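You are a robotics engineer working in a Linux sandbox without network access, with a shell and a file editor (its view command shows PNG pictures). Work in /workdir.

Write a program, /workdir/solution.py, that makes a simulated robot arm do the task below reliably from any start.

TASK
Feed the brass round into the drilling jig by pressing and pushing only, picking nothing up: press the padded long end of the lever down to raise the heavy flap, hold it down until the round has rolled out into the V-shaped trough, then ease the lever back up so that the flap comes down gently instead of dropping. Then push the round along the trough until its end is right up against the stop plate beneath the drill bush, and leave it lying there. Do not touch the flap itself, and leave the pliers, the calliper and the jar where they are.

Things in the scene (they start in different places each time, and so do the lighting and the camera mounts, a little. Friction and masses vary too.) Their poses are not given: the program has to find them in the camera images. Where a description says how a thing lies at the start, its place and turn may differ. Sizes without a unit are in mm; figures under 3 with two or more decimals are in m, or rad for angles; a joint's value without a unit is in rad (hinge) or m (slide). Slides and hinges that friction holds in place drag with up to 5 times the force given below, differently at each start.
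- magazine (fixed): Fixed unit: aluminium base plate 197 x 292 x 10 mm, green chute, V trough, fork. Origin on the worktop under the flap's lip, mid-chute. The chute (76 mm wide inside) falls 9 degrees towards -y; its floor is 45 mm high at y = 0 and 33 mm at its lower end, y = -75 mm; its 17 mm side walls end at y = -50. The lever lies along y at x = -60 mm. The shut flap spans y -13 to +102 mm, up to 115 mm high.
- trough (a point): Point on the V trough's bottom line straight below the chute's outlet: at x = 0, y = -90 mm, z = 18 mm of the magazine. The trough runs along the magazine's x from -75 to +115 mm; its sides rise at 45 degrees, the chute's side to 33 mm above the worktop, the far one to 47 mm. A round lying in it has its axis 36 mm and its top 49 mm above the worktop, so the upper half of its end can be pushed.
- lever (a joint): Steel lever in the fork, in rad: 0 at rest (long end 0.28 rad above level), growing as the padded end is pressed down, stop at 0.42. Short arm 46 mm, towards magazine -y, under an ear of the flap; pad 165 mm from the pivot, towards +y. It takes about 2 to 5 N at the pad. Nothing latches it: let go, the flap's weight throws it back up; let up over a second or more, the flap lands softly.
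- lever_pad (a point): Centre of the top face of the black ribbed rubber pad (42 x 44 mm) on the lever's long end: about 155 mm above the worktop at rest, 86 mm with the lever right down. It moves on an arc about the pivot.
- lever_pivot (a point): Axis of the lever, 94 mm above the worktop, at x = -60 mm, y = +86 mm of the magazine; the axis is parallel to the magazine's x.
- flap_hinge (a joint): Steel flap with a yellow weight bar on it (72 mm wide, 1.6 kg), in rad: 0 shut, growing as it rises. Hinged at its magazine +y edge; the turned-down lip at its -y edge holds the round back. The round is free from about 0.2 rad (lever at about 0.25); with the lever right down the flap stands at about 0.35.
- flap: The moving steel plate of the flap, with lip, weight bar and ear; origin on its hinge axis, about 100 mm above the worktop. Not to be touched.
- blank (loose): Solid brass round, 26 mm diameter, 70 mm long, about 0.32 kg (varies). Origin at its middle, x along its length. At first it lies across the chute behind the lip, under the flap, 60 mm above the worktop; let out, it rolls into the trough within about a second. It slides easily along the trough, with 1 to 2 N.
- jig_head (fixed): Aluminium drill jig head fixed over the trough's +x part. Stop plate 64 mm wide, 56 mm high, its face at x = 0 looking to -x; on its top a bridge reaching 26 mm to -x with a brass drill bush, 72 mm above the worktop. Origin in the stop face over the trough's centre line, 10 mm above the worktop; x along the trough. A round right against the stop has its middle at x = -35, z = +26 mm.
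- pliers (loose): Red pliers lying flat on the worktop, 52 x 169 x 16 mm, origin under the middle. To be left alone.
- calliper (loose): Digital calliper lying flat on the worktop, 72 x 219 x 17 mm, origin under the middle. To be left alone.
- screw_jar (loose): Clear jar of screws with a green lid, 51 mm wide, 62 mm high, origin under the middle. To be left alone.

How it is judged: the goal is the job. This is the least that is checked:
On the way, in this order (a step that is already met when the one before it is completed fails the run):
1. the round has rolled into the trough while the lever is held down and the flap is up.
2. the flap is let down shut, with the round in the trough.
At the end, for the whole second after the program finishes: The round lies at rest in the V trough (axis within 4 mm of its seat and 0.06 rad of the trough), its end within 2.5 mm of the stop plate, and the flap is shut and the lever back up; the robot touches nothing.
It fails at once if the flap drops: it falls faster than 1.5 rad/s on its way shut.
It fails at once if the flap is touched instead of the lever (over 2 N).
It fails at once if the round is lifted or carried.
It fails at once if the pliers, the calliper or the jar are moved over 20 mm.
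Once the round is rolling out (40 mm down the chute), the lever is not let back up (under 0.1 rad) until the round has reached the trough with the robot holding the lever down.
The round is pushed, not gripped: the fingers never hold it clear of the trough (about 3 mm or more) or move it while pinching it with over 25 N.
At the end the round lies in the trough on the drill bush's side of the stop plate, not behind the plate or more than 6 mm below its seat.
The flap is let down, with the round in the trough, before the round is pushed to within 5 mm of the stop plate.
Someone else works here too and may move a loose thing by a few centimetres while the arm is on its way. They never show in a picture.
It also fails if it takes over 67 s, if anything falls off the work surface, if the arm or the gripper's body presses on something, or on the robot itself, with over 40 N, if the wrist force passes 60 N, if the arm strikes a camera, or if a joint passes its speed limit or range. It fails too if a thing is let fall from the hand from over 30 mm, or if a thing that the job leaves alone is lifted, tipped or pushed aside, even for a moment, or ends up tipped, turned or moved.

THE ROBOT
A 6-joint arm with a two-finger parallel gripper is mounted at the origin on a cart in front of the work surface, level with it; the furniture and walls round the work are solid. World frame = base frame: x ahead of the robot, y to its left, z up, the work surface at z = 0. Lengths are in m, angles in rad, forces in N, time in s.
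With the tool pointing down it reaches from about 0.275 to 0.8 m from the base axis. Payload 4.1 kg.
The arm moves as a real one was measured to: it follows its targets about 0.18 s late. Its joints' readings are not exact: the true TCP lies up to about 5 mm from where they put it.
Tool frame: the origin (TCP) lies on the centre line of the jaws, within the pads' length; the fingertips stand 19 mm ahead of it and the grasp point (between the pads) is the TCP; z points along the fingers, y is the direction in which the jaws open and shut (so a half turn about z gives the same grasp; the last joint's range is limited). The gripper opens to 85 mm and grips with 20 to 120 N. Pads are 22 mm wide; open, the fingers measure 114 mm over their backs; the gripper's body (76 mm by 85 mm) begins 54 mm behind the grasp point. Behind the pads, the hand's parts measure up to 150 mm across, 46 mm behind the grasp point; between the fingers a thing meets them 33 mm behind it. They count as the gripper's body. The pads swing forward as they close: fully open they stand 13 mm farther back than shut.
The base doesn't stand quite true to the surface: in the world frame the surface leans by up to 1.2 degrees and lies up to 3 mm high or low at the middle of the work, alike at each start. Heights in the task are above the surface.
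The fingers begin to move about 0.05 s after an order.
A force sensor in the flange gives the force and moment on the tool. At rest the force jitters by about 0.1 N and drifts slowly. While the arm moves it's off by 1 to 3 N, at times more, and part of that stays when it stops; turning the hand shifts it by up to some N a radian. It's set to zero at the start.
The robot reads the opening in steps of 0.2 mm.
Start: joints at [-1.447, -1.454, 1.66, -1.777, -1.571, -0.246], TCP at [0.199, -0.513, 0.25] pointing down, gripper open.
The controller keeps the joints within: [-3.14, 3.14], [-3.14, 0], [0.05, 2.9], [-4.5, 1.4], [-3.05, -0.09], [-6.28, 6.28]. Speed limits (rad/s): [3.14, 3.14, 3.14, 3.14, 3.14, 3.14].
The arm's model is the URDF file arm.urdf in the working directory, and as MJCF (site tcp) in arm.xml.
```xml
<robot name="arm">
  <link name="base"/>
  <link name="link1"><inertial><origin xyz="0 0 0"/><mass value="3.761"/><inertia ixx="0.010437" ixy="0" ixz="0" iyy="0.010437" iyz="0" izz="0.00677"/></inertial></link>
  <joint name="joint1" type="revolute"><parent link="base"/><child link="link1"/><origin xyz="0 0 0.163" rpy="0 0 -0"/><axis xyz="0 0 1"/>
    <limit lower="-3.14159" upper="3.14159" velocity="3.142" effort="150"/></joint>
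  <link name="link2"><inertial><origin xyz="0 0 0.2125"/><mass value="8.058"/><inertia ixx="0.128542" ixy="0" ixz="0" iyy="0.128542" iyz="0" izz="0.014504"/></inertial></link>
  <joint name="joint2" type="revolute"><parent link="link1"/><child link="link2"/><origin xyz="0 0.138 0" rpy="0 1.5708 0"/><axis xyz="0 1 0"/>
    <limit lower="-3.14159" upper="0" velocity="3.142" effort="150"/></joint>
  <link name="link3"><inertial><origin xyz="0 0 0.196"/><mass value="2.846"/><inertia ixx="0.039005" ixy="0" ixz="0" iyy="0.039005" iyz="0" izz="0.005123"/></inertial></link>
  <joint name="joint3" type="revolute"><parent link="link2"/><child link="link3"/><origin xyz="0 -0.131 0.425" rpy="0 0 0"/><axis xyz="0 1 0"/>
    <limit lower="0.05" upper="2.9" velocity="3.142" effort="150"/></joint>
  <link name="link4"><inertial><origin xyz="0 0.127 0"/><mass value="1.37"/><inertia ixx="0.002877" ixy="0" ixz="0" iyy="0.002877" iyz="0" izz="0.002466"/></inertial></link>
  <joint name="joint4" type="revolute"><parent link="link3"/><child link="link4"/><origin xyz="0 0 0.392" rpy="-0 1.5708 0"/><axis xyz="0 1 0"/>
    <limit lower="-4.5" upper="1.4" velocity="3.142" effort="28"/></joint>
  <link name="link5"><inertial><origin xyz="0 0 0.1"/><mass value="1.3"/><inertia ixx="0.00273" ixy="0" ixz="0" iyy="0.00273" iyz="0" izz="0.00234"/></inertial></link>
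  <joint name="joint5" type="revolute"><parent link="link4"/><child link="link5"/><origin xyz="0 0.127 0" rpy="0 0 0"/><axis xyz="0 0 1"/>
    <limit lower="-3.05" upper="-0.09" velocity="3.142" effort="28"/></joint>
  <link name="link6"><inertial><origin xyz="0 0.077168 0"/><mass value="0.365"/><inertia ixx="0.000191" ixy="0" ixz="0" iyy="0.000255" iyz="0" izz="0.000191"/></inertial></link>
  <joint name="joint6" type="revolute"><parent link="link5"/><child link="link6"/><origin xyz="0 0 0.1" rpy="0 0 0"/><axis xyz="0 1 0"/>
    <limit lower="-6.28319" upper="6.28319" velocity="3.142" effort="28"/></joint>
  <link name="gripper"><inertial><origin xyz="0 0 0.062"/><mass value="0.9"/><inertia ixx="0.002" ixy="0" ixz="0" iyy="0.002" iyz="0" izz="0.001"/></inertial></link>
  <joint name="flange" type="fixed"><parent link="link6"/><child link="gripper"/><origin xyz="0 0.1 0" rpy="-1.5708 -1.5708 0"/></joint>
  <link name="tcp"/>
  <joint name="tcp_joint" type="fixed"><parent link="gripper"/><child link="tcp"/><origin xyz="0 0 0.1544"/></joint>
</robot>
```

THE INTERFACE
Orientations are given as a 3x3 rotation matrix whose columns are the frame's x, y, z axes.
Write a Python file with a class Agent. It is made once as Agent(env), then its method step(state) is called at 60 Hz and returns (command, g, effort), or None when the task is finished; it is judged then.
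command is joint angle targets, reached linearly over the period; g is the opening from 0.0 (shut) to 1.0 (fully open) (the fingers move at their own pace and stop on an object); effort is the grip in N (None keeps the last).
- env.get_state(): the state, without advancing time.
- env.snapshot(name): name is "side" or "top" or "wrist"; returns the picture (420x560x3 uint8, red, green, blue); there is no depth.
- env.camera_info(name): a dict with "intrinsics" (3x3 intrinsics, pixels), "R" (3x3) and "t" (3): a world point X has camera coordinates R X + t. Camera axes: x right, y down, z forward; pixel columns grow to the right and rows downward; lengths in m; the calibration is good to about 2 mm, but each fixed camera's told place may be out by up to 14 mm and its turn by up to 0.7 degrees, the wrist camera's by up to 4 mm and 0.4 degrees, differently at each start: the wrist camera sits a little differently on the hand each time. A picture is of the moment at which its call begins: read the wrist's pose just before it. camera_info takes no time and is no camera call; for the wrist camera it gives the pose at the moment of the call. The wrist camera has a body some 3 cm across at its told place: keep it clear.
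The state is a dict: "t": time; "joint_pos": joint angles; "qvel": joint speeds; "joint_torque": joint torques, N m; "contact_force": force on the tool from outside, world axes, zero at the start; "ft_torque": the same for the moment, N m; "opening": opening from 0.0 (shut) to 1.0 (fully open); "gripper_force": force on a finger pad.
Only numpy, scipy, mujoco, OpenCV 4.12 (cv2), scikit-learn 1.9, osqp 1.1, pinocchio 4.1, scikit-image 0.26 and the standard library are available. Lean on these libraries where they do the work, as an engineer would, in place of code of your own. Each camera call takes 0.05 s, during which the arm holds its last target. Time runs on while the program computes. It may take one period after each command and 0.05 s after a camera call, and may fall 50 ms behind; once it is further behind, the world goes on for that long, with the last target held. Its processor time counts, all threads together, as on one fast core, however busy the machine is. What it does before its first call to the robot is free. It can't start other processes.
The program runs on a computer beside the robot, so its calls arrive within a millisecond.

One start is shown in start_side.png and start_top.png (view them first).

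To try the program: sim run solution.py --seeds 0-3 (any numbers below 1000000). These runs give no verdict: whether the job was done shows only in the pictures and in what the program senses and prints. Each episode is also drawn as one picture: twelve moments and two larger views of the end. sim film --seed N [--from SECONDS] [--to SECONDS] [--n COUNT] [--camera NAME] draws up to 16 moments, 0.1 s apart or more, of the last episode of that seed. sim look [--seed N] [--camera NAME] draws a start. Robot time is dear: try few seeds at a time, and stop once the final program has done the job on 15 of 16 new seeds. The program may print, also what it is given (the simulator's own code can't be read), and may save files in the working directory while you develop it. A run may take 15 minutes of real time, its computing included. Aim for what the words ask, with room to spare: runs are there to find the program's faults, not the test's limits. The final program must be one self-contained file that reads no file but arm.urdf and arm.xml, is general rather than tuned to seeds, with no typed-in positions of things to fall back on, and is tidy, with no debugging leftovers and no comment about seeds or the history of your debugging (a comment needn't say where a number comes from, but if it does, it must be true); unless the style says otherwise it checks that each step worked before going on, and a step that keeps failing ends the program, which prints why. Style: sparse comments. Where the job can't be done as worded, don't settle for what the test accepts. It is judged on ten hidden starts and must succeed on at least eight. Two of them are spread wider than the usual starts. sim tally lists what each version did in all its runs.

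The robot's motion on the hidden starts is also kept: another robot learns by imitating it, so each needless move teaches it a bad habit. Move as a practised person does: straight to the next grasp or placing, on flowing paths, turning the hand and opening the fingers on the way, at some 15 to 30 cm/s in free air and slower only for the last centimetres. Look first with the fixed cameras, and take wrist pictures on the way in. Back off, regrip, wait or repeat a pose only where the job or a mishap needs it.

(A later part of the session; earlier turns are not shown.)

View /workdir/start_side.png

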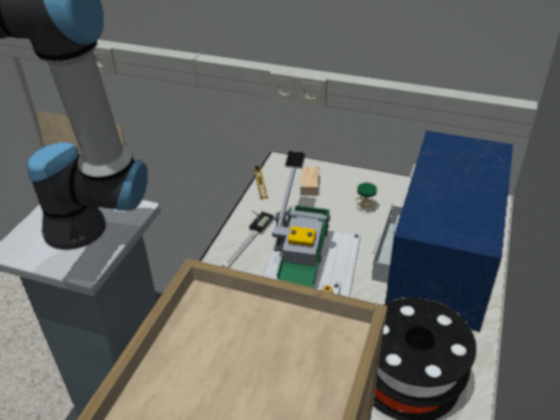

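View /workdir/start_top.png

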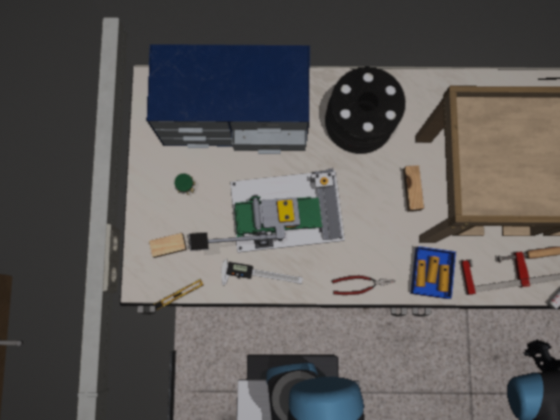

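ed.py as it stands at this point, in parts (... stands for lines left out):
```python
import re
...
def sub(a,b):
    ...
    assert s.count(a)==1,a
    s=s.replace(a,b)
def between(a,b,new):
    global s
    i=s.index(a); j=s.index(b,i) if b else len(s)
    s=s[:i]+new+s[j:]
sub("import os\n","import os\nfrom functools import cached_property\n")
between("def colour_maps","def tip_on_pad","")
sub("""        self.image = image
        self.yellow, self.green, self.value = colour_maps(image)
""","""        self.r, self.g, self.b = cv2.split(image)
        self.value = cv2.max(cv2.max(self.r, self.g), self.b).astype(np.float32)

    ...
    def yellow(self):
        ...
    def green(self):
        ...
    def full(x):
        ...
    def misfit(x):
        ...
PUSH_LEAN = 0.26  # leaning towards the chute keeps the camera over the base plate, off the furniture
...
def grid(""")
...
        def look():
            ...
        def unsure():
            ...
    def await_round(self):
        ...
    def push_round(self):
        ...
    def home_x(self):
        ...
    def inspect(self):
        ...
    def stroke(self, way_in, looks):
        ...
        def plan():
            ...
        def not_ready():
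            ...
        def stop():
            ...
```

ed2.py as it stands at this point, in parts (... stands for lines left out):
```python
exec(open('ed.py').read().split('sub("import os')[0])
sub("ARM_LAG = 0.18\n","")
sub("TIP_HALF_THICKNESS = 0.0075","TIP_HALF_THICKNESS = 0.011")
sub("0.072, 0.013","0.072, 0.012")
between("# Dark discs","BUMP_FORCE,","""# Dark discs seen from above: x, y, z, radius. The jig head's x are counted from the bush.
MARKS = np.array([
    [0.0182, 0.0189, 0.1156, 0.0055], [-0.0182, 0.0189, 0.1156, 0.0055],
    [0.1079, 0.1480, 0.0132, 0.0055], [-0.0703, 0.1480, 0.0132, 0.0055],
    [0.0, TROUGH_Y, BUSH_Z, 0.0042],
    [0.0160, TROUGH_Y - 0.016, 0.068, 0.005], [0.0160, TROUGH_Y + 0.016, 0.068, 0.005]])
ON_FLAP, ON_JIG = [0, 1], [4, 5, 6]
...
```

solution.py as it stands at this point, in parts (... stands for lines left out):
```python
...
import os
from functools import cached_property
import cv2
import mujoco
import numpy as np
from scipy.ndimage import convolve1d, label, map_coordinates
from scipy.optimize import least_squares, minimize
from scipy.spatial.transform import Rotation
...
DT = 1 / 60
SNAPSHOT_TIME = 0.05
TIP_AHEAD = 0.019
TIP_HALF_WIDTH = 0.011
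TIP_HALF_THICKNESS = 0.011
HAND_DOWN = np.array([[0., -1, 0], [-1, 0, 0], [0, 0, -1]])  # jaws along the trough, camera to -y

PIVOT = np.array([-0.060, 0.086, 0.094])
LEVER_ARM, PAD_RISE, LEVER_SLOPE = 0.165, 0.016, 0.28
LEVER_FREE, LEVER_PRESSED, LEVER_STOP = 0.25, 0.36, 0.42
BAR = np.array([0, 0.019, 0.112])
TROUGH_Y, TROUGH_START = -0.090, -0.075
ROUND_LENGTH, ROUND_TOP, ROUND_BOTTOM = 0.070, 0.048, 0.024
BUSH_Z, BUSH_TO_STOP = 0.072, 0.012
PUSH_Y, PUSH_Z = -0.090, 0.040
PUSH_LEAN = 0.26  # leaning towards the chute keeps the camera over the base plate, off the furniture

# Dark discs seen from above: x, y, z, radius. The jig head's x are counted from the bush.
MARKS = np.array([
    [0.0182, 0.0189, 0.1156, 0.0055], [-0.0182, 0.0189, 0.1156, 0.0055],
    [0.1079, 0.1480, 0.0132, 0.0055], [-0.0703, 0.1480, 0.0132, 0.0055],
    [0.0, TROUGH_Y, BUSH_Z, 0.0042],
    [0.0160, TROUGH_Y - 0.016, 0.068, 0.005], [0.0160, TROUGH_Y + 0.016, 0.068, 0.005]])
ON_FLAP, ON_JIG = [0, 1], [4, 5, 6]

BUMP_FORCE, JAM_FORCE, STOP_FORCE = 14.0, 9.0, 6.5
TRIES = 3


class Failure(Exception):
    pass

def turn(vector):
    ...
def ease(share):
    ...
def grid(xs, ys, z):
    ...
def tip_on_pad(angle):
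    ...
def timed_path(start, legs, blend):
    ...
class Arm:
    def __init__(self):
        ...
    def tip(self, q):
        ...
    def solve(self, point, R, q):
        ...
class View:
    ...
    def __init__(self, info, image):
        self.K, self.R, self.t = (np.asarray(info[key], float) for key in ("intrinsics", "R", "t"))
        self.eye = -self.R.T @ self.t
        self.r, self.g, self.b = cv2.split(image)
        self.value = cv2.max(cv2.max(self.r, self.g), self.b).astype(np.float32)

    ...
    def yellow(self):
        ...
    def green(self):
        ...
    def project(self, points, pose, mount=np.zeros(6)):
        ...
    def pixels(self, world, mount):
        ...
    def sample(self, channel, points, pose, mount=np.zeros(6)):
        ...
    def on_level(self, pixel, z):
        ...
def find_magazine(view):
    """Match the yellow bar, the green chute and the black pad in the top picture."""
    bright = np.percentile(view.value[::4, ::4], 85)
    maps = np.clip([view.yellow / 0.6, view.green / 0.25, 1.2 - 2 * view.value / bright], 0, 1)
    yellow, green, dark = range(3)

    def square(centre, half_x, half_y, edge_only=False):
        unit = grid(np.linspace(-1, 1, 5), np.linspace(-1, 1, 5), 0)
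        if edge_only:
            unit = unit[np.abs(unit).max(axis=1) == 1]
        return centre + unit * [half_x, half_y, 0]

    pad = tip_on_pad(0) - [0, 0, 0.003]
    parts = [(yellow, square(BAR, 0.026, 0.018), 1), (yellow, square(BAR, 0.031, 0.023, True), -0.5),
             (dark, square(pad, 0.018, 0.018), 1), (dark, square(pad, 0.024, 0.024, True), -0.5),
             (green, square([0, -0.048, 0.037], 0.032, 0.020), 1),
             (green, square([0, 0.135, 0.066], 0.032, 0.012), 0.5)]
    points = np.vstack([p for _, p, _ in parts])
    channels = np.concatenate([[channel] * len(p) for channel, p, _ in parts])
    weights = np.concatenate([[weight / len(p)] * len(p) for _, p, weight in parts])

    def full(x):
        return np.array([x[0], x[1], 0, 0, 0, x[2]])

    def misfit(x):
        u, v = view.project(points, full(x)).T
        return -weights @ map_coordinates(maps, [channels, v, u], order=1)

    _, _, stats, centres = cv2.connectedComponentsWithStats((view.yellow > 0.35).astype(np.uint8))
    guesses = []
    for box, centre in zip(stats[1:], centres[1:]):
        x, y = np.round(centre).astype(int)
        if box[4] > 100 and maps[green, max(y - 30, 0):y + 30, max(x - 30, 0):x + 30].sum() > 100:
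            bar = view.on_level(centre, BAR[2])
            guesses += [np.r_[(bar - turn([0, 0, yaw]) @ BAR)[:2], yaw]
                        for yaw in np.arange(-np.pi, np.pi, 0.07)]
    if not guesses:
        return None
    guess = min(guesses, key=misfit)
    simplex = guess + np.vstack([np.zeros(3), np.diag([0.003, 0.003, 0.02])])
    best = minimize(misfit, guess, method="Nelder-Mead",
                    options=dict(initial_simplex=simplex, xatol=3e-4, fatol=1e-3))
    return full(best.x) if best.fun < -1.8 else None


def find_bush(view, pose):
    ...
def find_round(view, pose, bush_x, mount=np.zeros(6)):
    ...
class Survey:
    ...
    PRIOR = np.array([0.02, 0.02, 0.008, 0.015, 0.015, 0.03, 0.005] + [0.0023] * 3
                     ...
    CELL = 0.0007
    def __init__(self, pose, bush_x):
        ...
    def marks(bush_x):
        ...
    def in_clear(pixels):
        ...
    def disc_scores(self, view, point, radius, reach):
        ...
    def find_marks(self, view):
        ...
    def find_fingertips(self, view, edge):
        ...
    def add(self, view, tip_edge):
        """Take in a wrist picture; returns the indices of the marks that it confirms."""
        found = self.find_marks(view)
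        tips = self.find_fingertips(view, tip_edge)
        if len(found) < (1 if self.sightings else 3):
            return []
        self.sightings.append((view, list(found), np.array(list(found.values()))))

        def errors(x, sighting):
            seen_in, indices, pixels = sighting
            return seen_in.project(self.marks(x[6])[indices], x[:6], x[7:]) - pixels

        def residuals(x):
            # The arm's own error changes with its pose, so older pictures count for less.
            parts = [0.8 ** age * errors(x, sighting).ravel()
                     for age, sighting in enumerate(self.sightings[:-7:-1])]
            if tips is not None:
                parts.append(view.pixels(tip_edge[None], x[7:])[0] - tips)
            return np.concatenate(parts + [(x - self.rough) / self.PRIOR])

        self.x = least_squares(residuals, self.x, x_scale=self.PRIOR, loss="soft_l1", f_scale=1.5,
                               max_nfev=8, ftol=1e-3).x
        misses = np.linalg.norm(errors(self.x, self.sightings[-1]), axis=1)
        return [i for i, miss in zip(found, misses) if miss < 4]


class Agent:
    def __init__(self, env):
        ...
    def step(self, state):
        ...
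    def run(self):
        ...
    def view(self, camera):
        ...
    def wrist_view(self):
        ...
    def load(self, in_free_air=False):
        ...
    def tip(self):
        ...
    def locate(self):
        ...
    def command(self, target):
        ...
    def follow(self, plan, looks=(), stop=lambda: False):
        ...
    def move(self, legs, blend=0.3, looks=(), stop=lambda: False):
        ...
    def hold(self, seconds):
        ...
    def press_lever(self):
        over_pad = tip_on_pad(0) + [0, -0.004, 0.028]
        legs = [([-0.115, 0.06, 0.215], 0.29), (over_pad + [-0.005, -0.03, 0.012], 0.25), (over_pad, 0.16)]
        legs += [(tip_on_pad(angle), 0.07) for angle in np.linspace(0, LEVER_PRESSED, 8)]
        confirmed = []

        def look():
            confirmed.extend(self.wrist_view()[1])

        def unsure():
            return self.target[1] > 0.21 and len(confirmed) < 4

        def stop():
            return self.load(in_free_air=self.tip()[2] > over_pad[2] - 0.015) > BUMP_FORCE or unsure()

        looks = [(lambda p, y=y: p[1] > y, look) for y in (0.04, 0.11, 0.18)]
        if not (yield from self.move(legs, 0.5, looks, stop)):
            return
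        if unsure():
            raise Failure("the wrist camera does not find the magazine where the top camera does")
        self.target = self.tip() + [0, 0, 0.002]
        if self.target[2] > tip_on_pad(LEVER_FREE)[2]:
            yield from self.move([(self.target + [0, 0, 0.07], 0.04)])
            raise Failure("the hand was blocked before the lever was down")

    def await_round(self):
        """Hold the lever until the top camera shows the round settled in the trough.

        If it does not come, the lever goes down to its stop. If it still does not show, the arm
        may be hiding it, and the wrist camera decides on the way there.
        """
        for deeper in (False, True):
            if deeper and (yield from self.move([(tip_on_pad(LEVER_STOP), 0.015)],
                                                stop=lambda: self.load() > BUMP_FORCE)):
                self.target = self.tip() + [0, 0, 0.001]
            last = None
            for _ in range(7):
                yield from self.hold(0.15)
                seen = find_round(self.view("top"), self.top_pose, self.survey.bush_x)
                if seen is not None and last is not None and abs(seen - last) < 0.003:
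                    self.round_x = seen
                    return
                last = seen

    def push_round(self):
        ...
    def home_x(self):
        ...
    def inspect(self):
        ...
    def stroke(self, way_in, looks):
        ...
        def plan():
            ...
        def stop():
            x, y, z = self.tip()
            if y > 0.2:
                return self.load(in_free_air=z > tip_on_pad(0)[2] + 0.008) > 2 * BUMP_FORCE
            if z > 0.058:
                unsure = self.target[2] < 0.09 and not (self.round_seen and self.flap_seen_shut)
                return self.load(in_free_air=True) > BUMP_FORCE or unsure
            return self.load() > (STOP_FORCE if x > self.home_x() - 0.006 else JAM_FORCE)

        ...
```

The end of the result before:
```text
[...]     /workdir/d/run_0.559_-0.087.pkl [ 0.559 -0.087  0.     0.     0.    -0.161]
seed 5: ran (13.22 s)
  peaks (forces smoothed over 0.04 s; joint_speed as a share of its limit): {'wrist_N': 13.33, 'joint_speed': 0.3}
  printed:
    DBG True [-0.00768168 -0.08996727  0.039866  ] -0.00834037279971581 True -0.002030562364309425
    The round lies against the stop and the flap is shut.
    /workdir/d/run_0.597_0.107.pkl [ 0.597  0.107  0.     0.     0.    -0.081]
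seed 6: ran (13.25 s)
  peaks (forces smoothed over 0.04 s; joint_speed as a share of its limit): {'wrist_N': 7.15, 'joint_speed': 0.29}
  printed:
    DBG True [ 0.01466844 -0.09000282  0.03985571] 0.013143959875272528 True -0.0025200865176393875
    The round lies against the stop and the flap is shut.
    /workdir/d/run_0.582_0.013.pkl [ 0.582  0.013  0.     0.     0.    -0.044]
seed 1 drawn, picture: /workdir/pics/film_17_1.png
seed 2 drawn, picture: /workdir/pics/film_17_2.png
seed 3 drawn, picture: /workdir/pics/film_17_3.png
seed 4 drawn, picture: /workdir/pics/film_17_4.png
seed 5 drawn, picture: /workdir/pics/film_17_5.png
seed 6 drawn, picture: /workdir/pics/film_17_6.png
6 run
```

```bash
cd /workdir; cat > ba.py <<'E'
import pickle,glob
from solution import *
np.set_printoptions(precision=2,suppress=True,linewidth=200)
Ds=[pickle.load(open(f,'rb')) for f in sorted(glob.glob('d/run_*')) if '0.553_' not in f]
A=Arm(); obs=[]
for D in Ds:
    W=[p for p in D['pics'] if p[0]=='wrist']; o=[]
    for (n,c,im,st),(x,ok,t,sg) in zip(W,D['xs']):
        if sg: o.append((View(c,im),)+sg)
    print([list(map(int,x[1])) for x in D['xs']], (D['xs'][-1][0]*1e3).round(1), max(x[2] for x in D['xs']))
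    print('   z,tip pad/trough shifts',[round(x[0][2]*1e3,1) for x in D['xs']])
    L=D['log']; i=np.argmax((L[:,5]>.23)&(L[:,6]<.172)); b=L[i-6:i,9].mean(); j=i+np.argmax(L[i:,9]-b>2.5); print('   pad contact z',round(L[j,6]*1e3,1),'nominal',round(tip_on_pad(0)[2]*1e3,1), 'max load',np.linalg.norm(L[i:i+120,7:10]-L[i-6:i,7:10].mean(0),axis=1).max().round(1),'gaps',np.diff(L[:,0]).max().round(3))
    obs.append(o)
def M(m,bx): return np.array([[m[0],m[1],m[2]],[-m[0],m[1],m[2]],[m[3],m[5],m[6]],[m[4],m[5],m[6]],[bx,-.09,.072],[bx+m[7],-.09-m[8],m[9]],[bx+m[7],-.09+m[8],m[9]]])
m0=np.array([.0182,.0189,.1156,.1079,-.0703,.148,.0132,.016,.016,.068])
X0=[D['xs'][-1][0] for D in Ds]
def res(p):
    r=[(p[:10]-m0)/np.array([5,.5,.5,5,5,.5,.5,5,5,5])*1e3]
    for k,o in enumerate(obs):
        x=p[10+13*k:23+13*k]
        for V,i,px in o: r.append((V.project(M(p,x[6])[i],x[:6],x[7:])-px).ravel()/.4)
        r.append((x[7:]-X0[k][7:])/np.array([.0003,.0003,.0023,.004,.004,.02]))
    return np.concatenate(r)
s=least_squares(res,np.r_[m0,np.ravel(X0)],x_scale=1e-3,loss='soft_l1'); print(s.x[:10]*1e3,s.fun.std()*.4); print(s.x[10:].reshape(-1,13)*1e3)
T=[]
for D in Ds:
    n,c,im,st=D['pics'][-1]; x=D['xs'][-1][0]; V=View(c,im)
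    xs=x[6]+np.arange(-80,30,1/6)*1e-3; ys=-.09+np.arange(-30,30,1/6)*1e-3
    X,Y=np.meshgrid(xs,ys); p=V.project(np.c_[X.ravel(),Y.ravel(),np.full(X.size,.049)],x[:6],x[7:]).astype('f4').reshape(*X.shape,2)
    r=cv2.remap(im,p,None,cv2.INTER_CUBIC); cv2.line(r,(22*6,0),(22*6,150),(255,0,0)); T.append(r)
cv2.imwrite('pics/z.png',np.vstack([np.hstack(T[:3]),np.hstack(T[3:6])])[:,:,::-1])
E
python3 ba.py
```

View /workdir/pics/z.png

View /workdir/pics/film_17_3.png

```text
[[0, 4], [0, 1], [0, 1, 2, 3], [0, 1, 2], [0, 4, 5, 6], [4, 5, 6], [4, 5, 6]] [562.8  13.6  -4.1   9.   17.1 158.9  67.   -3.3   2.7  -0.   -1.5   0.   12.6] 0.08307447599999973
   z,tip pad/trough shifts [np.float64(-1.0), np.float64(-4.2), np.float64(-4.9), np.float64(-5.1), np.float64(-3.5), np.float64(-3.8), np.float64(-4.1)]
   pad contact z 154.8 nominal 158.1 max load 10.6 gaps 0.067
[[0, 1, 4, 6], [0, 1, 6], [0, 1, 2, 3], [0, 1, 2], [0, 1, 4, 5, 6], [4, 5, 6], [4, 5, 6]] [ 570.   -92.    -7.1    5.    17.1 -156.5   74.    -0.6   -0.5    1.3   -0.5    0.9   12. ] 0.07660185500000027
   z,tip pad/trough shifts [np.float64(-0.6), np.float64(-8.4), np.float64(-8.0), np.float64(-8.0), np.float64(-6.3), np.float64(-6.8), np.float64(-7.1)]
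   pad contact z 157.3 nominal 158.1 max load 8.1 gaps 0.067
[[0, 1, 4, 5, 6], [0, 1, 4, 6], [0, 1, 2, 3], [0, 1, 2], [0, 4, 5, 6], [4, 5, 6], [4, 5, 6]] [ 569.2 -104.    -3.6    8.1   11.7   30.1   61.2   -0.3    1.8   -0.3   -0.6    0.3   14.7] 0.070731251
   z,tip pad/trough shifts [np.float64(-1.0), np.float64(-4.5), np.float64(-3.7), np.float64(-3.8), np.float64(-3.4), np.float64(-3.9), np.float64(-3.6)]
   pad contact z 152.9 nominal 158.1 max load 9.9 gaps 0.067
[[0, 1, 4], [0, 1, 6], [0, 1, 2, 3], [0, 1, 2], [0, 4, 5, 6], [4, 5, 6], [4, 5, 6]] [580.   15.   -2.1   5.8  13.6 -46.4  82.1   0.5   2.8  -0.4  -0.6   0.8  12.9] 0.058486064999999865
   z,tip pad/trough shifts [np.float64(-2.3), np.float64(-3.7), np.float64(-2.8), np.float64(-3.1), np.float64(-2.1), np.float64(-2.4), np.float64(-2.1)]
   pad contact z 152.4 nominal 158.1 max load 7.8 gaps 0.067
[[0, 1, 4, 5, 6], [0, 1, 6], [0, 1, 2, 3], [0, 1, 2], [0, 1, 4, 5, 6], [4, 5, 6], [4, 5, 6]] [596.3 107.9  -4.1   2.5  15.4 -80.2  60.7   0.5  -1.3   1.1   0.3   1.2  18.4] 0.07096461200000004
   z,tip pad/trough shifts [np.float64(-3.3), np.float64(-5.9), np.float64(-4.7), np.float64(-4.9), np.float64(-3.5), np.float64(-3.8), np.float64(-4.1)]
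   pad contact z 155.9 nominal 158.1 max load 8.7 gaps 0.067
[[0, 1], [0, 1, 6], [0, 1, 2, 3], [0, 1, 2], [0, 4, 5, 6], [4, 5, 6], [4, 5, 6]] [ 587.5   34.3   -4.6    0.6   15.9 -151.5   73.2   -0.1    3.9    0.7   -1.3    2.4   18.6] 0.08961642100000011
   z,tip pad/trough shifts [np.float64(-1.7), np.float64(-7.1), np.float64(-6.6), np.float64(-6.2), np.float64(-2.7), np.float64(-4.3), np.float64(-4.6)]
   pad contact z 156.8 nominal 158.1 max load 8.3 gaps 0.067
[ 17.87  19.11 113.57 105.5  -70.52 149.15  13.2   15.68  15.81  66.68] 0.30709922778243426
[[ 563.12   14.06   -3.74    9.75   14.95  159.67   66.22   -3.33    2.71   -0.74   -0.69   -2.24   15.39]
 [ 570.11  -92.2    -5.57    4.75   14.27 -153.47   72.94   -0.61   -0.46    1.93   -1.23   -2.39   14.56]
 [ 568.63 -103.27   -5.      9.33   13.43   29.44   60.96   -0.32    1.83   -2.07   -0.69   -4.64   18.27]
 [ 580.18   16.09   -3.18    7.69   12.81  -45.19   81.44    0.55    2.78   -1.83    1.22   -3.06   17.1 ]
 [ 596.3   108.6    -2.93    3.74   13.19  -77.55   59.87    0.48   -1.28    1.4     2.21   -2.55   22.3 ]
 [ 589.25   33.27    0.9    -1.79    8.39 -147.05   71.5    -0.13    3.86    5.47   -1.16    2.79   20.45]]
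```

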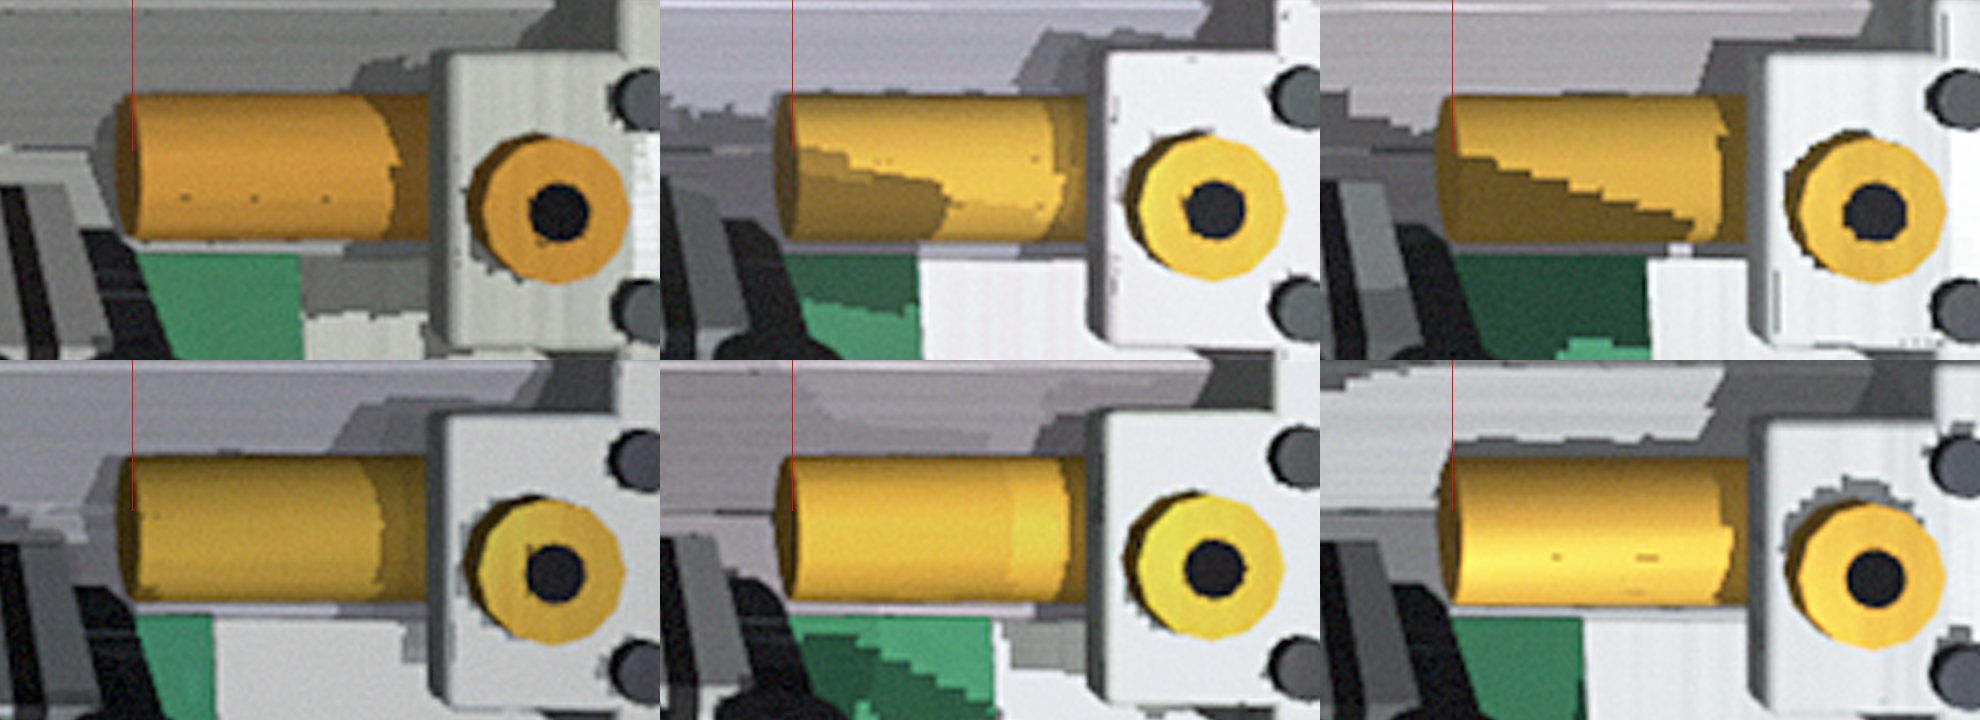

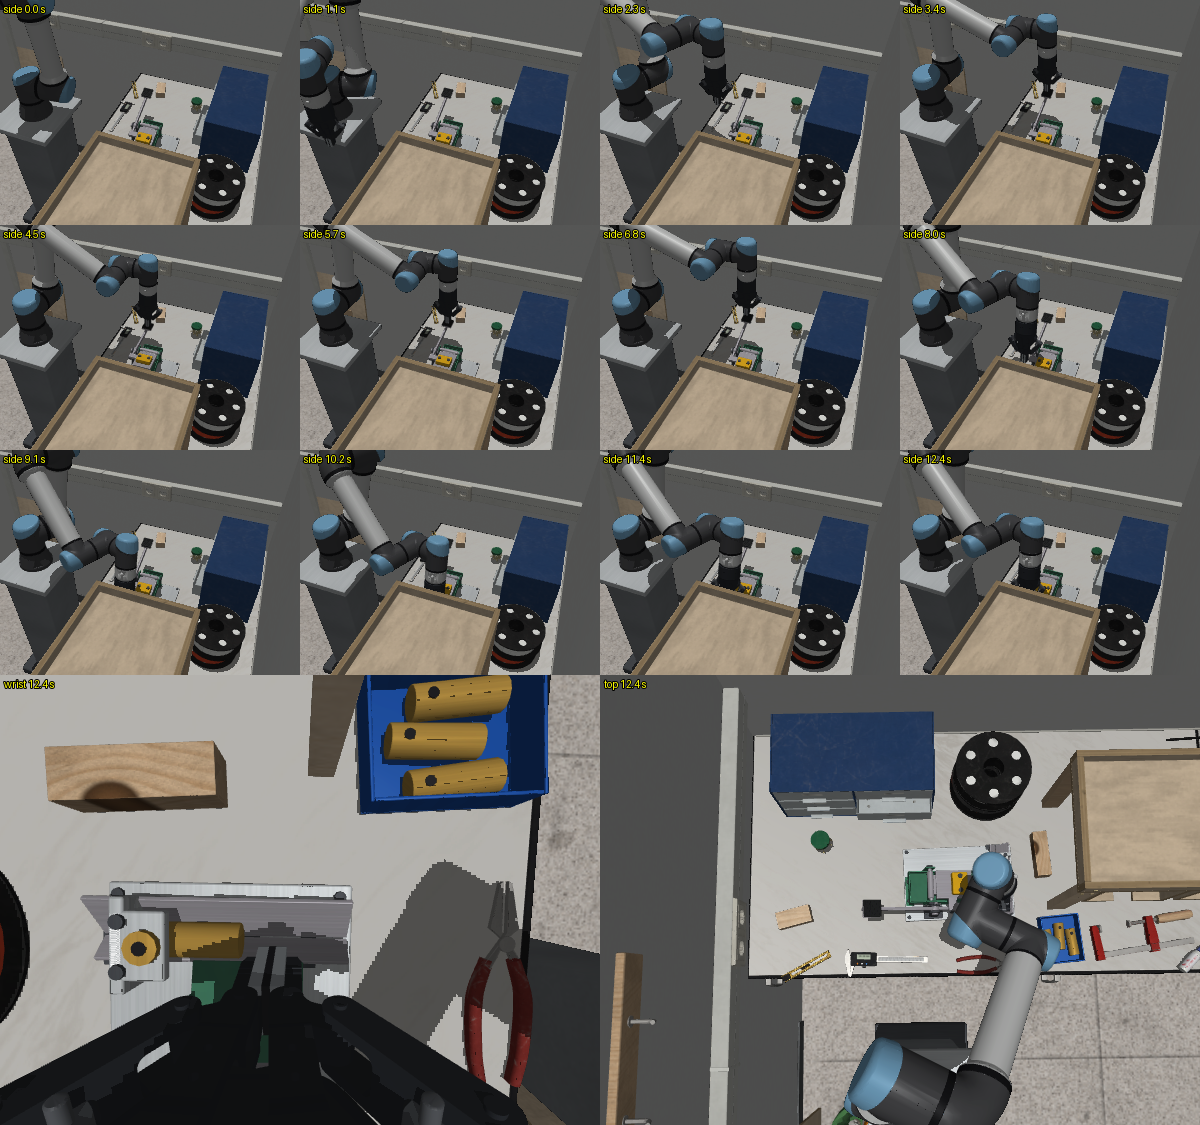

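```bash
cd /workdir; cat > on.py <<'E'
import pickle,glob,numpy as np
np.set_printoptions(precision=1,suppress=True,linewidth=220)
for f in sorted(glob.glob('d/run_*')):
    L=pickle.load(open(f,'rb'))['log']; print(f)
    i=np.argmax((L[:,5]>.23)&(L[:,6]<.163)); print(' z',L[i:i+14,6]*1e3); print(' F',L[i:i+14,9]-L[i-6:i,9].mean())
    j=np.argmax((L[:,5]<-.08)&(L[:,6]<.058)); F=L[j:,7:10]-L[j-6:j,7:10].mean(0); n=np.linalg.norm(F,axis=1); k=n.argmax()
    print(' push',n[:k-12:5],' peak',F[k]); print(' x',L[j+k-12:j+k+2,4]*1e3,n[k-12:k+2])
E
python3 on.py
```

```text
d/run_0.553_-0.069.pkl
 z [162.5 161.4 160.2 159.1 158.  156.9 155.7 154.6 153.6 152.6 151.5 150.4 149.4 148.3]
 F [0.1 0.3 0.7 0.7 0.3 0.4 0.  3.5 7.2 5.9 6.3 6.5 6.5 6.1]
 push [1.2 1.4 1.4 0.5 1.  0.5 1.6 2.1 2.2 2.5 1.9 1.9 1.8 1.5 1.5 1.7 2.1 0.8 1.5 1.3 1.3]  peak [-14.    0.9   6.5]
 x [ 8.5  8.7  9.   9.2  9.4  9.6  9.7  9.8  9.9 10.  10.1 10.2 10.2 10.2] [ 1.2  1.1  1.2  1.2  2.8  4.3  6.4  8.  10.3 12.2 14.  15.1 15.4 15. ]
d/run_0.555_0.033.pkl
 z [162.7 161.5 160.4 159.3 158.1 157.  155.9 154.8 153.8 152.8 151.7 150.6 149.5 148.4]
 F [-0.2 -0.2 -0.2 -0.2  0.3  0.3  1.8  6.1  5.2  5.5  6.4  6.2  6.4  6.4]
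 push [0.4 0.6 0.8 1.  1.  3.7 3.8 2.6 3.6 2.9 3.  2.2 2.4 3.2 2.6 2.4 2.6 2.6 2.5]  peak [-12.4   2.3   7. ]
 x [-2.1 -1.9 -1.7 -1.5 -1.3 -1.1 -1.  -0.9 -0.8 -0.6 -0.5 -0.5 -0.4 -0.5] [ 2.2  2.3  2.5  2.8  2.8  4.3  6.   7.5  9.1 10.9 12.7 14.3 14.5 14. ]
d/run_0.559_-0.087.pkl
 z [162.9 161.7 160.6 159.5 158.4 157.3 156.3 155.3 154.2 153.1 152.  150.9 149.8 148.7]
 F [ 0.4  0.  -0.3 -0.6  0.5  5.4  5.2  5.7  6.3  6.4  6.3  5.9  6.   6.1]
 push [0.7 0.3 0.5 1.  1.6 2.1 2.3 2.5 1.6 2.1 2.1 2.2 1.9 1.7 1.7 1.9 2.1 2. ]  peak [-13.4   1.1   6.7]
 x [3.4 3.6 3.8 4.  4.2 4.4 4.5 4.7 4.8 4.9 5.  5.  5.1 5.1] [ 1.9  2.5  1.8  2.   2.1  4.2  5.9  7.8  9.4 11.2 13.1 14.6 15.  14.7]
d/run_0.573_-0.114.pkl
 z [163.  161.8 160.7 159.6 158.5 157.4 156.2 155.1 154.  152.9 151.9 150.9 149.8 148.7]
 F [0.6 0.2 0.1 0.5 0.3 0.4 0.2 0.6 2.6 6.3 6.4 5.8 6.  6.7]
 push [0.2 0.7 1.3 0.4 0.9 1.9 1.9 2.1 2.3 2.3 2.1 1.8 2.  1.8 1.8 1.8 1.7]  peak [-11.7   1.    4.5]
 x [-8.2 -8.  -7.8 -7.6 -7.4 -7.2 -7.1 -6.9 -6.8 -6.7 -6.6 -6.5 -6.5 -6.5] [ 1.7  2.   1.5  1.4  2.1  3.9  5.2  6.7  8.2  9.7 11.4 12.3 12.6 12.1]
d/run_0.582_0.013.pkl
 z [162.4 161.3 160.2 159.1 157.9 156.8 155.7 154.6 153.5 152.4 151.4 150.3 149.3 148.2]
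 F [ 0.1  0.2 -0.2 -0.4 -0.3  0.  -0.2  0.5  1.9  5.5  5.1  5.3  5.5  5.3]
 push [0.9 1.2 0.5 0.6 0.7 2.6 1.4 2.5 2.1 2.4 1.8 2.4 1.6 1.3 1.7 2.  1.7 1.4 1.7 1.7 1.6]  peak [-9.5  0.4  2.9]
 x [12.9 13.1 13.3 13.5 13.7 13.9 14.1 14.3 14.4 14.5 14.7 14.8 14.9 15.3] [ 1.8  1.8  2.   2.1  1.8  2.1  3.2  4.6  5.8  6.8  7.8  8.7 10.   7.9]
d/run_0.597_0.107.pkl
 z [162.6 161.5 160.3 159.2 158.1 157.  155.9 154.9 153.9 152.9 151.8 150.8 149.7 148.6]
 F [0.4 0.4 0.4 0.  0.4 1.8 5.1 6.7 6.2 6.4 6.5 6.5 6.5 6.6]
 push [1.  0.9 1.3 0.8 0.9 1.5 2.  2.3 1.9 1.4 1.8 2.  1.6 2.1 1.7 1.9 1.9]  peak [-13.    0.3   7.1]
 x [-8.9 -8.7 -8.5 -8.3 -8.2 -8.  -7.9 -7.8 -7.7 -7.6 -7.5 -7.4 -7.4 -7.4] [ 2.2  2.2  2.1  1.9  3.2  5.   6.4  8.4 10.4 11.6 13.3 14.6 14.8 14.4]
d/run_0.604_0.040.pkl
 z [162.4 161.3 160.1 159.  157.9 156.8 155.7 154.8 153.7 152.7 151.6 150.5 149.4 148.3]
 F [-0.2 -0.3  0.1  0.2  0.7  3.7  6.8  5.7  6.7  6.4  6.2  6.5  6.4  6.2]
 push [0.9 1.2 1.1 0.7 1.1 3.4 1.8 1.9 2.3 2.6 2.  2.5 1.2 2.2 2.  1.8 1.6 1.9 1.8 2.1]  peak [-12.2   0.5   6.1]
 x [5.1 5.3 5.5 5.7 5.9 6.1 6.2 6.3 6.4 6.5 6.6 6.7 6.8 6.8] [ 1.9  1.7  1.7  2.1  2.6  4.1  5.8  7.   8.7 10.6 11.8 13.  13.7 13.1]
```

```bash
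cd /workdir; cat > ed3.py <<'E'
exec(open('ed.py').read().split('sub("import os')[0])
between("    [0.0182, 0.0189","ON_FLAP,","""    [0.0180, 0.0191, 0.1140, 0.0055], [-0.0180, 0.0191, 0.1140, 0.0055],
    [0.1060, 0.1490, 0.0132, 0.0055], [-0.0705, 0.1490, 0.0132, 0.0055],
    [0.0, TROUGH_Y, BUSH_Z, 0.0042],
    [0.0157, TROUGH_Y - 0.016, 0.067, 0.005], [0.0157, TROUGH_Y + 0.016, 0.067, 0.005]])
""")
sub("0.072, 0.012","0.072, 0.013")
sub("0.048, 0.024","0.048, 0.027")
sub("-0.090, 0.040","-0.092, 0.037")
sub("0.25, 0.36, 0.42","0.25, 0.37, 0.42")
sub("14.0, 9.0, 6.5","19.0, 11.0, 7.5")
sub("> 2 * BUMP_FORCE","> BUMP_FORCE")
sub("""            if y > 0.2:
                return self.load(in_free_air=z > tip_on_pad(0)[2] + 0.008) > BUMP_FORCE
            if z > 0.058:
                unsure = self.target[2] < 0.09 and not (self.round_seen and self.flap_seen_shut)
                return self.load(in_free_air=True) > BUMP_FORCE or unsure
""","""            if y > 0.2:
                return False
            if z > 0.058:
                unsure = self.target[2] < 0.09 and not (self.round_seen and self.flap_seen_shut)
                return self.load(in_free_air=True) > BUMP_FORCE or unsure
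""")
between("        self.x = least_squares","        misses =","""        loss = "soft_l1" if len(self.sightings) > 1 else "linear"
        self.x = least_squares(residuals, self.x, x_scale=self.PRIOR, loss=loss, f_scale=1.5,
                               max_nfev=8, ftol=1e-3).x
""")
open('solution.py','w').write(s)
E
python3 ed3.py; cat > rep.py <<'E'
import pickle,glob,sys
from solution import *
np.set_printoptions(precision=1,suppress=True,linewidth=220)
A=Arm(); rng=np.random.default_rng(0)
for f in sorted(glob.glob('d/run_*')):
  D=pickle.load(open(f,'rb'))
  if '0.553_-0.069' in f: continue
  for tr in range(5):
    gain=[1,.55,1.35,np.array([1.1,1,.85]),np.array([.85,.95,1.1])][tr]
    g=lambda im:np.clip(im*gain,0,255).astype('u1')
    n,c,im,st=D['pics'][0]; v=View(c,g(im)); p=find_magazine(v)
    if p is None: print(f,tr,'NO MAG'); continue
    b=find_bush(v,p); p0=p.copy()
    if b is None: print(f,tr,'NO BUSH'); continue
    if tr: a=rng.uniform(0,7); p[:2]=D['xs'][-1][0][:2]+.033*np.array([np.cos(a),np.sin(a)]); p[5]+=rng.choice([-.02,.02])
    S=Survey(p,b); out=[]; rs=[find_round(v,p0,b)]
    for n,c,im,st in D['pics'][1:]:
        v=View(c,g(im))
        if n=='top': rs.append(find_round(v,p0,S.bush_x)); continue
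        a,R=A.tip(st['joint_pos']); out.append(''.join(map(str,S.add(v,a+.011*R[:,0]))))
        if len(out)>3: rs.append(find_round(v,S.pose,S.bush_x,S.mount))
    print(tr,' '.join(out).ljust(40),((S.x-D['xs'][-1][0])*1e3)[[0,1,2,5,6]],[None if r is None else round(float(r)*1e3,1) for r in rs],'gap',rs[-1] and round((S.bush_x+BUSH_TO_STOP-.07-rs[-1])*1e3,1))
E
python3 rep.py
```

```text
0 014 01 0123 012 0456 456 456             [ 1.4  0.1 -0.   1.5 -1.1] [None, -34.6, -34.6, None, -34.7, -34.3, 9.0] gap -0.1
1 014 01 0123 012 0456 456 456             [ 1.6 -0.2  0.1  3.1 -1.4] [None, -35.1, -35.1, None, -33.1, -34.9, 9.0] gap -0.4
2   0123 012 0456 456 456                  [ 1.6 -0.5 -0.3  0.5 -0.9] [None, -34.6, -34.6, None, -32.6, -34.4, 9.5] gap -0.4
3   0123 012 0456 456 456                  [ 1.6  0.   0.   1.  -1.1] [None, -35.6, -35.6, None, -34.7, -34.9, 9.0] gap -0.1
4   0123 012 0456 456 456                  [ 1.7 -0.1 -0.3  3.  -1.3] [None, -34.1, -34.1, None, -32.6, -34.4, 9.0] gap -0.2
0 0146 016 0123 012 01456 456 456          [ 1.2 -0.4  0.2  0.5 -1. ] [None, -32.7, -32.7, None, -31.5, -31.3, 16.6] gap -0.6
1 0146 016 0123 012 01456 456 456          [ 1.3 -0.6  0.3  1.7 -1.2] [None, -32.7, -32.7, None, -31.5, -31.3, 16.1] gap -0.3
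2 0146 016 0123 012 01456 456 456          [ 1.2 -0.5  0.2  1.5 -1.1] [None, -32.7, -32.7, None, -31.5, -31.3, 16.1] gap -0.2
3   0123 012 01456 456 456                 [ 1.2 -0.3  0.1 -0.6 -0.8] [None, -32.7, -32.7, None, -33.1, -32.9, 16.0] gap 0.1
4   0123 012 01456 456 456                 [ 1.4 -0.5 -0.   1.  -1. ] [None, -32.2, -32.2, None, -31.5, -30.8, 18.8] gap -2.8
0 01456 0146 0123 012 0456 456 456         [ 1.3 -0.1  0.   1.1 -1. ] [None, -35.0, -34.5, None, -34.2, -34.9, 3.5] gap -0.3
1   0123 012 0456 456 456                  [ 1.6 -0.4  0.2  2.8 -1.4] [None, -34.5, -34.5, None, -34.2, -35.0, 3.0] gap -0.1
2 014 0146 0123 012 0456 456 456           [ 1.2 -0.2 -0.2  0.  -0.7] [None, -34.5, -34.5, None, -33.7, -34.4, 3.5] gap 0.0
3 01456 0146 0123 012 0456 456 456         [ 1.2  0.  -0.  -0.3 -0.8] [None, -35.5, -35.5, None, -34.2, -34.4, 3.5] gap -0.1
4 01456 0146 0123 012 0456 456 456         [ 1.4 -0.2 -0.1  2.7 -1.1] [None, -34.5, -34.5, None, -34.2, -34.4, 3.5] gap -0.4
0 014 016 0123 012 0456 456 456            [ 1.4 -0.3 -0.   1.5 -1.1] [None, -31.4, -31.4, None, -33.7, -34.4, 24.5] gap -0.4
1 0146 016 0123 012 0456 456 456           [ 1.2 -0.2 -0.   0.2 -0.9] [None, -31.4, -31.4, None, -33.7, -33.9, 25.0] gap -0.7
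2   0123 012 0456 456 456                  [ 1.3 -0.4  0.1 -0.1 -0.9] [None, -31.9, -31.9, None, -33.7, -33.9, 24.4] gap -0.1
3   0123 012 0456 456 456                  [ 1.3 -0.4  0.2  0.1 -1. ] [None, -32.9, -32.9, None, -33.7, -33.9, 24.4] gap -0.3
d/run_0.582_0.013.pkl 4 NO MAG
0 01456 016 0123 012 01456 456 456         [ 1.  -0.2  0.4 -0.7 -0.7] [None, -36.8, -36.8, None, -36.3, -35.9, 3.6] gap -0.6
1 01456 016 0123 012 01456 456 456         [ 1.  -0.3  0.5  0.8 -0.9] [None, -36.3, -36.3, None, -36.3, -36.4, 3.6] gap -0.8
2 01456 016 0123 012 01456 456 456         [ 0.8 -0.3  0.5 -0.3 -0.7] [None, -36.3, -36.3, None, -36.3, -35.9, 3.6] gap -0.6
3 01456 016 0123 012 01456 456 456         [ 1.   0.5  0.3 -1.8 -0.5] [None, -36.8, -36.8, None, -36.3, -35.9, 3.5] gap -0.4
4 01456 016 0123 012 01456 456 456         [ 0.9 -0.   0.1 -2.3 -0.3] [None, -35.8, -35.8, None, -36.4, -35.4, 4.1] gap -0.7
0 01456 016 0123 012 0456 456 456          [ 1.4 -0.4 -0.   1.2 -1.1] [None, -35.3, -35.3, None, -34.7, -34.9, 16.0] gap -0.9
1 01456 016 0123 012 0456 456 456          [ 1.5 -0.7  0.1  3.2 -1.4] [None, -35.3, -35.3, None, -34.7, -34.9, 15.5] gap -0.7
2 01456 016 0123 012 0456 456 456          [ 1.5 -0.7  0.   3.2 -1.4] [None, -35.3, -35.3, None, -34.7, -34.9, 15.5] gap -0.7
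3 01456 016 0123 012 0456 456 456          [ 1.2 -0.2  0.2 -0.2 -0.9] [None, -35.9, -35.9, None, -34.7, -34.4, 16.0] gap -0.7
4 0146 016 0123 012 0456 456 456           [ 1.6 -0.7 -0.2  4.2 -1.4] [None, -34.8, -34.8, None, -34.8, -35.5, 15.4] gap -0.6
```

```bash
cd /workdir; cat > ed4.py <<'E'
exec(open('ed.py').read().split('sub("import os')[0])
sub("""        self.r, self.g, self.b = cv2.split(image)
""","""        # The worktop is the brightest large thing in view and serves as white.
        black, white = np.percentile(image[::6, ::6].reshape(-1, 3), [0.5, 90], axis=0)
        self.r, self.g, self.b = (cv2.addWeighted(plane, gain, plane, 0, -gain * low) for plane, low, gain
                                  in zip(cv2.split(image), black, WHITE / (white - black + 1)))
""")
sub("    bright = np.percentile(view.value[::4, ::4], 85)\n","")
sub("view.value / bright","view.value / WHITE")
sub("TRIES = 3\n","TRIES = 3\nWHITE = 200\n")
sub("""        if len(found) < (1 if self.sightings else 3):
""","""        unmistakable = len(found) >= 3 or all(mark in found for mark in ON_FLAP)
        if not (unmistakable or (found and self.sightings)):
""")
sub("(0.04, 0.11, 0.18)","(0.05, 0.12, 0.18)")
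open('solution.py','w').write(s)
E
python3 ed4.py; python3 rep.py; cat > t4.py <<'E'
import solution,pickle,glob,numpy as np
from solution import *
m=solution.minimize
def mm(*a,**k):
    r=m(*a,**k); print(round(r.fun,2),end=' '); return r
solution.minimize=mm
for f in sorted(glob.glob('d/cap_*')):
    c,im=pickle.load(open(f,'rb'))['top']
    for gain in [1,.5,1.5,np.array([1.15,1,.8]),np.array([.8,.95,1.15])]:
        v=View(c,np.clip(im*gain,0,255).astype('u1')); p=find_magazine(v); print('(%.2f %.2f)'%(v.sample(v.yellow,grid([-.005,.005],[.01,.03],.112),p).mean(), v.sample(v.yellow,grid(find_bush(v,p)+np.linspace(-.01,.01,9),TROUGH_Y+np.linspace(-.008,.008,5),.072),p).mean()),end=' ')
    print()
E
python3 t4.py
```

```text
0 014 01 0123 012 0456 456 456             [ 1.4  0.1 -0.2  1.3 -1. ] [None, -34.6, -34.6, None, -32.6, -34.4, 9.0] gap 0.0
1 014 01 0123 012 0456 456 456             [ 1.5 -0.1  0.   2.8 -1.3] [None, -34.6, -34.6, None, -32.6, -34.9, 9.0] gap -0.3
2 01 01 0123 012 0456 456 456              [ 1.6 -0.4 -0.4  0.6 -0.9] [None, -34.6, -34.6, None, -32.1, -34.4, 9.5] gap -0.4
3 01 01 0123 012 0456 456 456              [ 1.5  0.1 -0.3  0.9 -1. ] [None, -34.6, -34.6, None, -32.6, -34.4, 9.0] gap 0.0
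4 01 01 0123 012 0456 456 456              [ 1.8 -0.  -0.2  3.1 -1.4] [None, -34.6, -34.6, None, -33.1, -34.9, 9.0] gap -0.4
0 0146 016 0123 012 01456 456 456          [ 1.1 -0.3  0.2  0.2 -0.9] [None, -32.2, -32.2, None, -31.5, -32.9, 16.6] gap -0.5
1 0146 016 0123 012 01456 456 456          [ 1.2 -0.5  0.3  1.3 -1.1] [None, -32.2, -32.2, None, -33.1, -32.9, 16.1] gap -0.2
2 0146 016 0123 012 01456 456 456          [ 1.1 -0.5  0.2  1.1 -1. ] [None, -32.2, -32.2, None, -31.5, -31.3, 16.6] gap -0.6
3 01 016 0123 012 01456 456 456            [ 1.3 -0.3  0.  -0.4 -0.8] [None, -32.2, -32.2, None, -31.5, -32.9, 16.6] gap -0.5
4 01 016 0123 012 01456 456 456            [ 1.4 -0.4  0.   1.3 -1.1] [None, -32.2, -32.2, None, -33.1, -32.9, 16.1] gap -0.2
0 01456 0146 0123 012 0456 456 456         [ 1.3 -0.1 -0.   1.2 -1. ] [None, -34.5, -34.5, None, -34.2, -34.4, 3.5] gap -0.3
1 01 0146 0123 012 0456 456 456            [ 1.6 -0.2 -0.1  2.5 -1.2] [None, -34.5, -34.5, None, -34.2, -34.9, 3.0] gap 0.0
2 014 0146 0123 012 0456 456 456           [ 1.3 -0.2 -0.2  0.1 -0.7] [None, -34.5, -34.5, None, -33.7, -34.4, 3.5] gap 0.0
3 01456 0146 0123 012 0456 456 456         [ 1.3  0.1 -0.2 -0.2 -0.7] [None, -34.5, -34.5, None, -33.7, -34.4, 3.5] gap -0.0
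4 01456 0146 0123 012 0456 456 456         [ 1.3 -0.2  0.1  1.9 -1.1] [None, -34.5, -34.5, None, -34.2, -34.9, 3.5] gap -0.4
0 0146 016 0123 012 0456 456 456           [ 1.5 -0.4  0.   1.8 -1.2] [None, -32.4, -32.4, None, -33.7, -34.4, 24.5] gap -0.6
1 0146 016 0123 012 0456 456 456           [ 1.2 -0.2 -0.   0.4 -0.9] [None, -32.4, -32.4, None, -33.7, -33.9, 24.5] gap -0.2
2 01 016 0123 012 0456 456 456             [ 1.5 -0.3 -0.2  1.  -1.1] [None, -32.4, -32.4, None, -33.7, -33.9, 24.4] gap -0.4
3 01 016 0123 012 0456 456 456             [ 1.4 -0.2 -0.2  0.5 -0.9] [None, -32.4, -32.4, None, -33.7, -33.9, 24.5] gap -0.3
4 014 016 0123 012 0456 456 456            [ 1.5 -0.6  0.1  2.9 -1.4] [None, -32.4, -32.4, None, -34.2, -34.4, 23.9] gap -0.2
0 01456 016 0123 012 01456 456 456         [ 0.9 -0.1  0.4 -1.1 -0.6] [None, -36.3, -36.3, None, -36.3, -35.9, 3.5] gap -0.5
1 01456 016 0123 012 01456 456 456         [ 0.9 -0.3  0.5  0.2 -0.8] [None, -36.8, -36.8, None, -36.3, -35.9, 3.6] gap -0.7
2 01456 016 0123 012 01456 456 456         [ 0.8  0.   0.2 -2.3 -0.3] [None, -36.3, -36.3, None, -36.3, -35.9, 4.1] gap -0.8
3 01456 016 0123 012 01456 456 456         [ 0.9 -0.   0.3 -2.1 -0.5] [None, -36.3, -36.3, None, -36.3, -35.9, 3.5] gap -0.3
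4 01456 016 0123 012 01456 456 456         [ 1.  -0.3  0.5  0.4 -0.9] [None, -36.8, -36.8, None, -36.3, -36.4, 3.6] gap -0.8
0 01456 016 0123 012 0456 456 456          [ 1.4 -0.4 -0.1  1.3 -1. ] [None, -34.8, -34.8, None, -34.7, -34.9, 16.0] gap -0.8
1 01456 016 0123 012 0456 456 456          [ 1.4 -0.7  0.1  2.8 -1.3] [None, -35.3, -34.8, None, -34.7, -34.9, 15.5] gap -0.6
2 01456 016 0123 012 0456 456 456          [ 1.2 -0.2 -0.1 -0.1 -0.8] [None, -34.3, -34.3, None, -34.2, -34.4, 16.0] gap -0.6
3 0146 016 0123 012 0456 456 456           [ 1.5 -0.7  0.   2.9 -1.3] [None, -34.8, -34.8, None, -34.7, -34.9, 15.5] gap -0.6
4 01456 016 0123 012 0456 456 456          [ 1.2 -0.4  0.1  2.  -1.1] [None, -34.8, -34.8, None, -34.7, -34.9, 16.0] gap -0.9
-3.15 (0.77 0.28) -3.15 (0.78 0.28) -3.15 (0.92 0.28) -3.15 (0.77 0.28) -3.15 (0.77 0.28) 
-3.16 (0.65 0.32) -3.13 (0.64 0.31) -3.14 (0.64 0.31) -3.16 (0.65 0.32) -3.15 (0.65 0.31) 
-3.15 (0.69 0.30) -3.15 (0.69 0.30) -3.15 (0.82 0.30) -3.15 (0.69 0.30) -3.15 (0.69 0.30) 
-3.12 (0.67 0.26) -3.06 (0.67 0.25) -3.12 (0.73 0.26) -3.1 (0.67 0.26) -3.11 (0.67 0.27) 
-3.14 (0.93 0.38) -3.14 (0.93 0.38) -3.14 (0.93 0.37) -3.15 (0.93 0.38) -3.14 (0.93 0.38) 
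-3.04 (0.76 0.35) -3.04 (0.77 0.35) -3.02 (0.84 0.35) -3.04 (0.76 0.35) -3.04 (0.77 0.35) 
-2.9 (0.84 0.32) -2.88 (0.83 0.32) -2.9 (0.84 0.32) -2.92 (0.84 0.32) -2.88 (0.83 0.32) 
-3.02 (0.76 0.37) -2.99 (0.76 0.37) -3.0 (0.76 0.37) -3.06 (0.76 0.37) -3.02 (0.76 0.36)
```

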